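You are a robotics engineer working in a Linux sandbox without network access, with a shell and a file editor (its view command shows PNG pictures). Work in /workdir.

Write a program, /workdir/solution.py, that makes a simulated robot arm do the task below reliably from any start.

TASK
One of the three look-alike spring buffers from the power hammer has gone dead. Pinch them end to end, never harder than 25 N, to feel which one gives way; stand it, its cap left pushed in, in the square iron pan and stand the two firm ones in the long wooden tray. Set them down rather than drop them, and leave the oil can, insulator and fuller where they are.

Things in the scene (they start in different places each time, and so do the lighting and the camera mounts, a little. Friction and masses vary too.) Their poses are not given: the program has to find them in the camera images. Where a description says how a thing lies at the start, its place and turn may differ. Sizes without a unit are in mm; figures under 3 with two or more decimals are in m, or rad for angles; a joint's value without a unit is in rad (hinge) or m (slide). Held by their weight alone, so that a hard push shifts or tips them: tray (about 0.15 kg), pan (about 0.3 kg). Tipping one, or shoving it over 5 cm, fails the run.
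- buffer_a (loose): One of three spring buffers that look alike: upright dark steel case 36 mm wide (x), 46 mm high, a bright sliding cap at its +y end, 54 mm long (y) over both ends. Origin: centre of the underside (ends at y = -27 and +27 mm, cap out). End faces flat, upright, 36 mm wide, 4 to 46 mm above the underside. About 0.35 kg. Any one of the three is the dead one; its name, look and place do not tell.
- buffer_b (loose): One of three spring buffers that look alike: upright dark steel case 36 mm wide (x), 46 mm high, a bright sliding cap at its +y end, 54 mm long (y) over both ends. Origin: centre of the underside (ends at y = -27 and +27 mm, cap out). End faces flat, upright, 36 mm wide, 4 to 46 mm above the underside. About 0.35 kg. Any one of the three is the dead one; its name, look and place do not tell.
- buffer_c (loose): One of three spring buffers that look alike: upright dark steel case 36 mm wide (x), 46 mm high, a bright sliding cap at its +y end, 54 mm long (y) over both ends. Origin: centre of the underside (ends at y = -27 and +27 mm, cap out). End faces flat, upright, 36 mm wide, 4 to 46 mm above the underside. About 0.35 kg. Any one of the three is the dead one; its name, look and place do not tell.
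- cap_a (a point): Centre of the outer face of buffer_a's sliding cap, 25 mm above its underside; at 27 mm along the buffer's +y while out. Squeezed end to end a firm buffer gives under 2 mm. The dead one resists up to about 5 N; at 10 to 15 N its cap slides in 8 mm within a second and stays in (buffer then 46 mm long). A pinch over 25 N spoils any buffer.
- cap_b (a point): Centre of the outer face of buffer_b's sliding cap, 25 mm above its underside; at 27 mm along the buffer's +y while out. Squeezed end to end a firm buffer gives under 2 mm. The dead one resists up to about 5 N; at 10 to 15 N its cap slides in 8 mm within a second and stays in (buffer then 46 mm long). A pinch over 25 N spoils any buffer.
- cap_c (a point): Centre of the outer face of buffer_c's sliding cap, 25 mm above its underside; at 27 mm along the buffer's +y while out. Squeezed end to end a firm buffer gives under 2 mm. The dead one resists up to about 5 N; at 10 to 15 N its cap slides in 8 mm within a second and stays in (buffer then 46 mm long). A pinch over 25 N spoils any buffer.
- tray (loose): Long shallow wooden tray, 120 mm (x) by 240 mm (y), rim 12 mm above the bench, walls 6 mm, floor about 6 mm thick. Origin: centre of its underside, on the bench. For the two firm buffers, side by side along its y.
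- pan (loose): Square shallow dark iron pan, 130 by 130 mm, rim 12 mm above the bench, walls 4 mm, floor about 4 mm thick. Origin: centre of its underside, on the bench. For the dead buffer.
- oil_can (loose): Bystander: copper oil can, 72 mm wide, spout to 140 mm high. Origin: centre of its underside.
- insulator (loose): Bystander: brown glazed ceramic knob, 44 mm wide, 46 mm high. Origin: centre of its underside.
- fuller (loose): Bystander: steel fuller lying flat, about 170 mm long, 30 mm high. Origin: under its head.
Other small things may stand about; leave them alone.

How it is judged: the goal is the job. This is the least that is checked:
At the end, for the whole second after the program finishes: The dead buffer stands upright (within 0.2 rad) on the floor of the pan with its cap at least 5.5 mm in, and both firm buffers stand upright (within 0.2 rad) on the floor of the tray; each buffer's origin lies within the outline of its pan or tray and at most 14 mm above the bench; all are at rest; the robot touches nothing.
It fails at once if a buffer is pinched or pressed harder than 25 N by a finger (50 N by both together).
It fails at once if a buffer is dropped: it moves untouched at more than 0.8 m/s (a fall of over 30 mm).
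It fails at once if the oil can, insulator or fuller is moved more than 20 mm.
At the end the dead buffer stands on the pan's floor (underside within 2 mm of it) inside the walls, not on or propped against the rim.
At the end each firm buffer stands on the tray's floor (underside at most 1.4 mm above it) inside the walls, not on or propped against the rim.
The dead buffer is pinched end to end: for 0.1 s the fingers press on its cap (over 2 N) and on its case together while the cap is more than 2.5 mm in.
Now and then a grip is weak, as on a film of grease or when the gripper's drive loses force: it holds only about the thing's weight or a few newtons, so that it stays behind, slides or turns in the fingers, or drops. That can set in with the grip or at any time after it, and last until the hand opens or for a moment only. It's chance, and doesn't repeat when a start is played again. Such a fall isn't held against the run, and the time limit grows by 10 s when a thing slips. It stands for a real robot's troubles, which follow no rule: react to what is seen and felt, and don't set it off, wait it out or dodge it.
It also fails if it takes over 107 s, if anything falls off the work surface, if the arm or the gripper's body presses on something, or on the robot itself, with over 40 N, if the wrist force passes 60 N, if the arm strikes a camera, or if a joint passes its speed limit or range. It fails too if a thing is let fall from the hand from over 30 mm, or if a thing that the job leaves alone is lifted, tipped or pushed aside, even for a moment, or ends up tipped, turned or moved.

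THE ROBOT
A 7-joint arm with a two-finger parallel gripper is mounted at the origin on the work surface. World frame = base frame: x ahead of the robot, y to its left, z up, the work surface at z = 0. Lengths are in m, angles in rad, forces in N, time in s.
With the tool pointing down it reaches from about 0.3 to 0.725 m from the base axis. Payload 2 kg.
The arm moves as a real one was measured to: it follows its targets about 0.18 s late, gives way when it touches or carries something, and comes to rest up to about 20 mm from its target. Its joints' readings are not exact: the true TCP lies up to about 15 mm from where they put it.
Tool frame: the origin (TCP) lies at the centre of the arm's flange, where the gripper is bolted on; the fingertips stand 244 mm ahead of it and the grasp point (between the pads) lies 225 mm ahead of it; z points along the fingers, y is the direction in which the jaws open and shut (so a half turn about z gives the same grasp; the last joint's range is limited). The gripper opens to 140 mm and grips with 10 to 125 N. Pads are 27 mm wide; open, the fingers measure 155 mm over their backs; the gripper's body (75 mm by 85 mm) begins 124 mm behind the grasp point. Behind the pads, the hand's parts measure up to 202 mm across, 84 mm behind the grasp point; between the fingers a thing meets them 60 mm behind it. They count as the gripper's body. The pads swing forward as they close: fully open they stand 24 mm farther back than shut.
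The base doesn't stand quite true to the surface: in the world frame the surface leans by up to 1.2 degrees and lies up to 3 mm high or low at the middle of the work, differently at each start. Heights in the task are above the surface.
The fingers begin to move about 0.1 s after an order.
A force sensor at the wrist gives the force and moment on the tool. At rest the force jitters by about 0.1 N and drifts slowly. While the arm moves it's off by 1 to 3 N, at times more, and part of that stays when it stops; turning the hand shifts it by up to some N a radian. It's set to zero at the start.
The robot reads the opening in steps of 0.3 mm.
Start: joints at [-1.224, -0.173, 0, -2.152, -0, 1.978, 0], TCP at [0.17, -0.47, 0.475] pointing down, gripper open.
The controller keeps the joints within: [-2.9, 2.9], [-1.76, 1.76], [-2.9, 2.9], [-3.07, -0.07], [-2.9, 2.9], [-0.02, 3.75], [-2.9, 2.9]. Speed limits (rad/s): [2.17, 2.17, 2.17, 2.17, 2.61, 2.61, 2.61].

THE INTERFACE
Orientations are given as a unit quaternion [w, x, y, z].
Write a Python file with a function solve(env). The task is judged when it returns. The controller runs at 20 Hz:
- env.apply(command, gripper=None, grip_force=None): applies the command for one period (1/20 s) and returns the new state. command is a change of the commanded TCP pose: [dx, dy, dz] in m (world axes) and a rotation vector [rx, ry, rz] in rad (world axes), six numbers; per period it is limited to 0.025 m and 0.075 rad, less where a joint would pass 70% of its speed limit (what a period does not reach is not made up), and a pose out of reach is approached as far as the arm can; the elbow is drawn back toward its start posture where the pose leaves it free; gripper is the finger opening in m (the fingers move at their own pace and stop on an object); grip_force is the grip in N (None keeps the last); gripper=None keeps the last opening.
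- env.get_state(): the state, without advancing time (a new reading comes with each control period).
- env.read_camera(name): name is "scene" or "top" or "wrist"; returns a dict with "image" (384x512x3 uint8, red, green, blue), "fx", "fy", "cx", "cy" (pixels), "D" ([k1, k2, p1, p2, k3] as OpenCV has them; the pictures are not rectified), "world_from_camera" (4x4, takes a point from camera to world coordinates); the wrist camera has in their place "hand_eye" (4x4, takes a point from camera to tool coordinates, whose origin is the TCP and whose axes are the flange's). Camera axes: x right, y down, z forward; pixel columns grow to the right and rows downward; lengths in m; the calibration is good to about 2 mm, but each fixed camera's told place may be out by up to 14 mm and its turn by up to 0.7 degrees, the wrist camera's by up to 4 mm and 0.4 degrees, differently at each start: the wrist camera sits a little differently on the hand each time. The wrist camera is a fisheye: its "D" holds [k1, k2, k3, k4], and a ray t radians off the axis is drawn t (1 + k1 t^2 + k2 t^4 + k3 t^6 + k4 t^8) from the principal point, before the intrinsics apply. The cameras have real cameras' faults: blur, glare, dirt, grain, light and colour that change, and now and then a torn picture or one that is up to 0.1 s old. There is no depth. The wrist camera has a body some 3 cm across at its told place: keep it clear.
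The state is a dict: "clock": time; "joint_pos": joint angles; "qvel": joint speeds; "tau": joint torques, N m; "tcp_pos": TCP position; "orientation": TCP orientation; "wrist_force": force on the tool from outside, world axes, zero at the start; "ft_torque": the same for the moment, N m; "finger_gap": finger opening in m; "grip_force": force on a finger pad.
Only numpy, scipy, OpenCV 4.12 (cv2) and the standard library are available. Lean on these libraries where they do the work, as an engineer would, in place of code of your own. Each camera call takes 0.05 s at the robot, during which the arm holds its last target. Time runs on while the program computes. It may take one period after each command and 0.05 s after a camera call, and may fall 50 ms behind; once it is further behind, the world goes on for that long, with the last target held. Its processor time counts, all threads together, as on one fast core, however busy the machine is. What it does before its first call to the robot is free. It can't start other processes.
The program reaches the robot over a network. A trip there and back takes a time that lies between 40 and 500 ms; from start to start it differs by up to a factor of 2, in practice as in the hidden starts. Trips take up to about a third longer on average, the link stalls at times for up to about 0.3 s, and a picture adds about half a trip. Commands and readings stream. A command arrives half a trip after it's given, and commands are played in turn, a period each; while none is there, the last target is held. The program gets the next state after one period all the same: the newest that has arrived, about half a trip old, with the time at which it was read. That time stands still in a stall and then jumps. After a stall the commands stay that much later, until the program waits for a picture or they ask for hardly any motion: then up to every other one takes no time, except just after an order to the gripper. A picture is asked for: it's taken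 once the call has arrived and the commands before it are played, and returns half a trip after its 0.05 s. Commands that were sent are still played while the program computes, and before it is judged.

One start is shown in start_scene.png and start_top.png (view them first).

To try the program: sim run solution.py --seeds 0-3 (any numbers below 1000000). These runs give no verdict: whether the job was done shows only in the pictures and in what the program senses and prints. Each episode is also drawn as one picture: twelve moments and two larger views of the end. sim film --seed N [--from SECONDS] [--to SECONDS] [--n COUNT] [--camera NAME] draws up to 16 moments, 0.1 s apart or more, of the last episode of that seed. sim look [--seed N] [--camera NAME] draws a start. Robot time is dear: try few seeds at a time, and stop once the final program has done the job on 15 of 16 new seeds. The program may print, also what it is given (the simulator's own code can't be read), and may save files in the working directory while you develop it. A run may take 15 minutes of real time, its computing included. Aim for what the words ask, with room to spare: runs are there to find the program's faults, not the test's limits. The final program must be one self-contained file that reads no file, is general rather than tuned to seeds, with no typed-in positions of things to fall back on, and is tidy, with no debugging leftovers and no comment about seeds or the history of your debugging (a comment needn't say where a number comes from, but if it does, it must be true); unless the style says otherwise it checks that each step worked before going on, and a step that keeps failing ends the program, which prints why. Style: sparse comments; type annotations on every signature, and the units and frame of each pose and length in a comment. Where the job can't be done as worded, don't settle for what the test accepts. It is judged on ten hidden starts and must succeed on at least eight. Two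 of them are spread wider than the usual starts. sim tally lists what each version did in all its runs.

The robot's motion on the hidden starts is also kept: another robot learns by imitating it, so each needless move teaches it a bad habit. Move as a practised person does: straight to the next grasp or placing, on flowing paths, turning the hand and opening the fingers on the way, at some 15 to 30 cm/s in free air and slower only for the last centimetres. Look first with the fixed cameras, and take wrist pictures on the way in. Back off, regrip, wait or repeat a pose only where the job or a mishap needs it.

View /workdir/start_scene.png

View /workdir/start_top.png

```bash
cd /workdir; ls -la; sim --help; sim run --help; sim look --help; sim film --help; nproc; python3 -V
```

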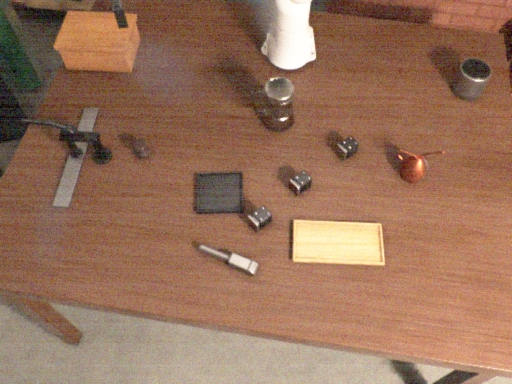

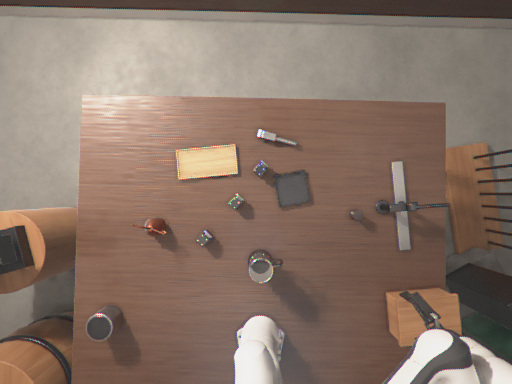

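```text
total 632
drwxr-xr-x  3 agent agent   4096 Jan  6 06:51 .
drwxr-xr-x 23 root  root    4096 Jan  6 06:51 ..
drwxr-xr-x  2 agent agent   4096 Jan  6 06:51 pics
-rw-r--r--  1 agent agent 368858 Jan  1  1970 start_scene.png
-rw-r--r--  1 agent agent 259095 Jan  1  1970 start_top.png
usage: sim [-h] {run,look,film,tally} ...

positional arguments:
  {run,look,film,tally}

options:
  -h, --help            show this help message and exit
usage: sim run [-h] [--seeds SEEDS] [--film] program

positional arguments:
  program

options:
  -h, --help     show this help message and exit
  --seeds SEEDS
  --film
usage: sim look [-h] [--seed SEED] [--camera CAMERA]

options:
  -h, --help       show this help message and exit
  --seed SEED
  --camera CAMERA
usage: sim film [-h] [--seed SEED] [--from START] [--to STOP] [--n N]
                [--camera CAMERA]

options:
  -h, --help       show this help message and exit
  --seed SEED
  --from START
  --to STOP
  --n N
  --camera CAMERA
4
Python 3.13.15
```

```bash
cd /workdir; mkdir -p d; cat > cap.py <<'E'
import numpy as np, pickle, time, os
def solve(env):
    s=env.get_state()
    out={'state':s}
    for n in ('top','scene','wrist','top','scene'):
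        c=env.read_camera(n); out.setdefault(n,[]).append(c)
        print(n, env.get_state()['clock'])
    k=len(os.listdir('/workdir/d'))
    pickle.dump(out,open(f'/workdir/d/s{k:03d}.pkl','wb'))
    if k==0:
        print(s)
        for n in ('top','scene','wrist'):
            print(n,{a:b for a,b in out[n][0].items() if a!='image'})
E
sim run cap.py --seeds 0-1; ls d pics; sim look --seed 2; sim look --seed 2 --camera wrist; sim tally
```

```text
seed 0: ran (2.87 s)
  peaks (forces smoothed over 0.04 s; joint_speed as a share of its limit): {'wrist_N': 0.07, 'joint_speed': 0.0}
  printed:
    top 0.2167
    scene 0.55
    wrist 0.8333
    top 1.1583
    scene 1.4583
    {'clock': 0.0, 'joint_pos': array([-1.22400163e+00, -1.73714136e-01,  2.77780912e-06, -2.15545295e+00,
           -5.76620455e-08,  1.97836665e+00,  2.72206997e-06]), 'qvel': array([-0.00298843, -0.00191495, -0.00231726, -0.00077542,  0.00108466,
            0.00408527,  0.00084175]), 'tau': array([-1.00270127e-01, -2.55014267e+01, -3.11113727e-01,  2.44633817e+01,
            6.56094822e-01,  2.73472049e+00,  1.84691780e-02]), 'tcp_pos': array([ 0.1696943 , -0.4695424 ,  0.47347499]), 'orientation': array([-0.00096844,  0.81849902, -0.57450544, -0.00138021]), 'wrist_force': array([0., 0., 0.]), 'ft_torque': array([-0.00159525, -0.00103186, -0.0023995 ]), 'grip_force': 0.0, 'finger_gap': 0.14005800000000002}
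    top {'fx': 293.08000000000004, 'fy': 293.168, 'cx': 257.48400000000004, 'cy': 186.324, 'D': array([-0.0326 ,  0.03686, -0.00016, -0.00024, -0.01284]), 'world_from_camera': array([[ 0.00542308, -0.99847321,  0.05497119,  0.54197522],
           [-0.99990254, -0.00470721,  0.01314373,  0.01175928],
           [-0.0128649 , -0.05503711, -0.99840143,  1.20691289],
           [ 0.        ,  0.        ,  0.        ,  1.        ]])}
    scene {'fx': 487.04, 'fy': 487.04, 'cx': 267.65999999999997, 'cy': 199.82000000000002, 'D': array([-0.0148,  0.    ,  0.    ,  0.    ,  0.    ]), 'world_from_camera': array([[-0.1191944 ,  0.85319975, -0.50778232,  1.27126807],
           [ 0.99261498,  0.11401255, -0.04143246,  0.0823472 ],
           [ 0.0225434 , -0.50897086, -0.8604885 ,  1.210171  ],
           [ 0.        ,  0.        ,  0.        ,  1.        ]])}
    wrist {'fx': 173.67466666666667, 'fy': 154.57066666666665, 'cx': 254.812, 'cy': 197.26000000000002, 'D': array([-0.01477, -0.03108,  0.00975, -0.00104]), 'hand_eye': array([[ 4.89169209e-04,  9.70845511e-01,  2.39705560e-01,
            -7.95897812e-02],
           [-9.99999144e-01,  7.65840236e-04, -1.06106744e-03,
            -2.30464454e-03],
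           [-1.21370872e-03, -2.39704835e-01,  9.70845054e-01,
             1.91329799e-02],
           [ 0.00000000e+00,  0.00000000e+00,  0.00000000e+00,
             1.00000000e+00]])}
seed 1: ran (2.84 s)
  peaks (forces smoothed over 0.04 s; joint_speed as a share of its limit): {'wrist_N': 0.09, 'joint_speed': 0.0}
  printed:
    top 0.225
    scene 0.5083
    wrist 0.7917
    top 1.1083
    scene 1.4583
2 run
d:
s000.pkl
s001.pkl

pics:
picture: /workdir/pics/look_1.png
picture: /workdir/pics/look_2.png
version 1, cap.py: 2 runs, on seeds 0-1; peak wrist force 0 N, highest fall 0 mm, largest shift of a thing to be left alone 0 mm
The program as it stands hasn't run.
```

View /workdir/pics/look_1.png

View /workdir/pics/look_2.png

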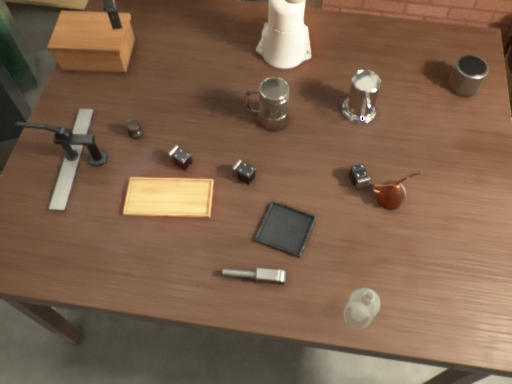

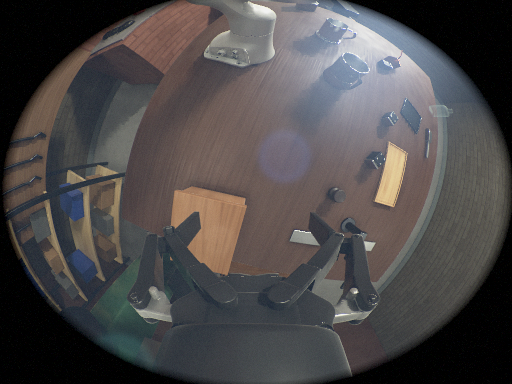

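```bash
cd /workdir; sed -i "s/('top','scene','wrist','top','scene')/('top','scene','wrist')/; /print(n, env/d" cap.py; sim run cap.py --seeds 2-19 | grep seed; cat > mont.py <<'E'
import pickle,cv2,numpy as np,glob,sys
def ortho(c,z=0.0,res=0.002,x0=0.1,x1=0.9,y0=-0.6,y1=0.6):
    xs=np.arange(x1,x0,-res); ys=np.arange(y1,y0,-res)
    X,Y=np.meshgrid(xs,ys,indexing='ij')
    P=np.stack([X,Y,0*X+z],-1).reshape(-1,3)
    T=np.linalg.inv(c['world_from_camera']); p=P@T[:3,:3].T+T[:3,3]
    K=np.array([[c['fx'],0,c['cx']],[0,c['fy'],c['cy']],[0,0,1]])
    uv=cv2.projectPoints(p,np.zeros(3),np.zeros(3),K,c['D'])[0].reshape(*X.shape,2).astype(np.float32)
    return cv2.remap(c['image'],uv,None,cv2.INTER_CUBIC)
if __name__=='__main__':
  fs=sorted(glob.glob('d/s*.pkl'))
  for g in range(0,len(fs),4):
    rows=[]
    for f in fs[g:g+4]:
        d=pickle.load(open(f,'rb'))
        rows.append(np.hstack([ortho(d['top'][0]),ortho(d['scene'][0])]))
    cv2.imwrite(f'pics/m{g//4}.png',np.vstack(rows)[...,::-1])
E
python3 mont.py; ls d
```

```text
seed 2: ran (2.44 s)
seed 3: ran (2.34 s)
seed 4: ran (2.66 s)
seed 5: ran (2.37 s)
seed 6: ran (2.28 s)
seed 7: ran (2.43 s)
seed 8: ran (2.53 s)
seed 9: ran (2.38 s)
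seed 10: ran (2.57 s)
seed 11: ran (2.58 s)
seed 12: ran (2.28 s)
seed 13: ran (2.46 s)
seed 14: ran (2.38 s)
seed 15: ran (2.37 s)
seed 16: ran (2.75 s)
seed 17: ran (2.27 s)
seed 18: ran (2.2 s)
seed 19: ran (2.23 s)
s000.pkl
s001.pkl
s002.pkl
s003.pkl
s004.pkl
s005.pkl
s006.pkl
s007.pkl
s008.pkl
s009.pkl
s010.pkl
s011.pkl
s012.pkl
s013.pkl
s014.pkl
s015.pkl
s016.pkl
s017.pkl
s018.pkl
s019.pkl
```

View /workdir/pics/m0.png

View /workdir/pics/m1.png

View /workdir/pics/m2.png

View /workdir/pics/m3.png

View /workdir/pics/m4.png

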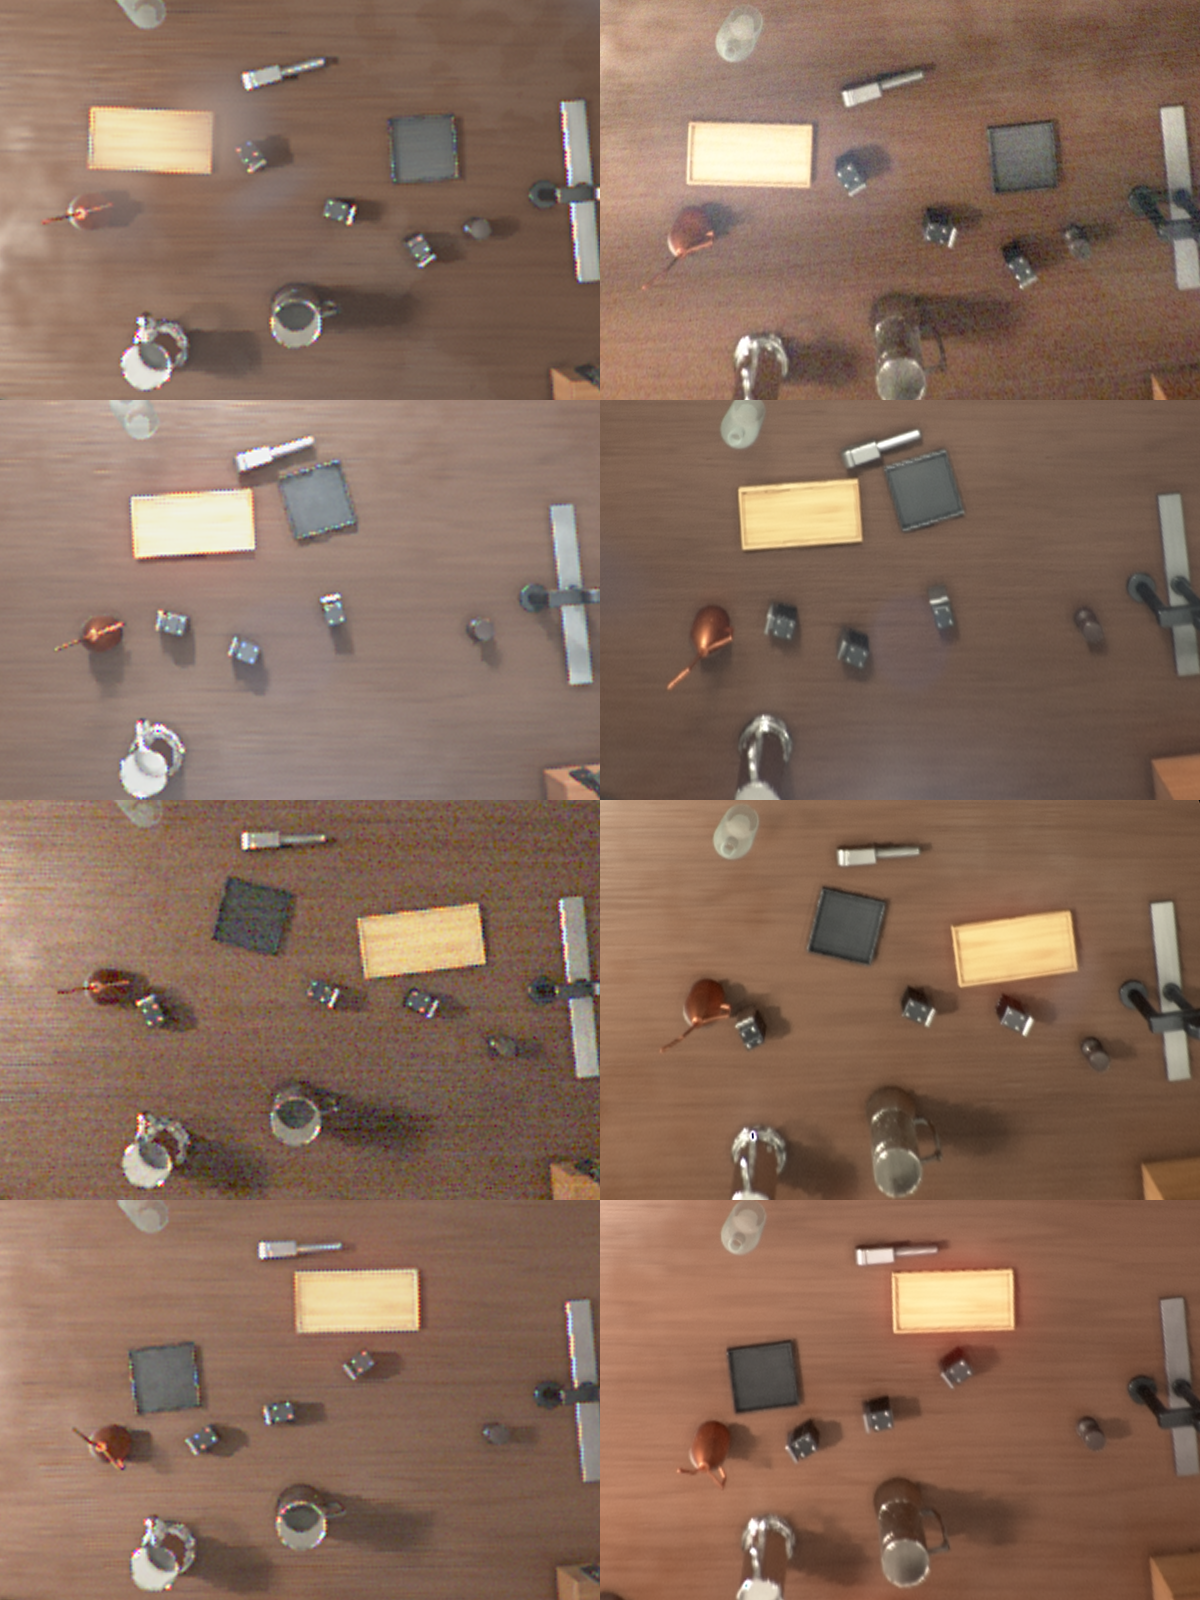

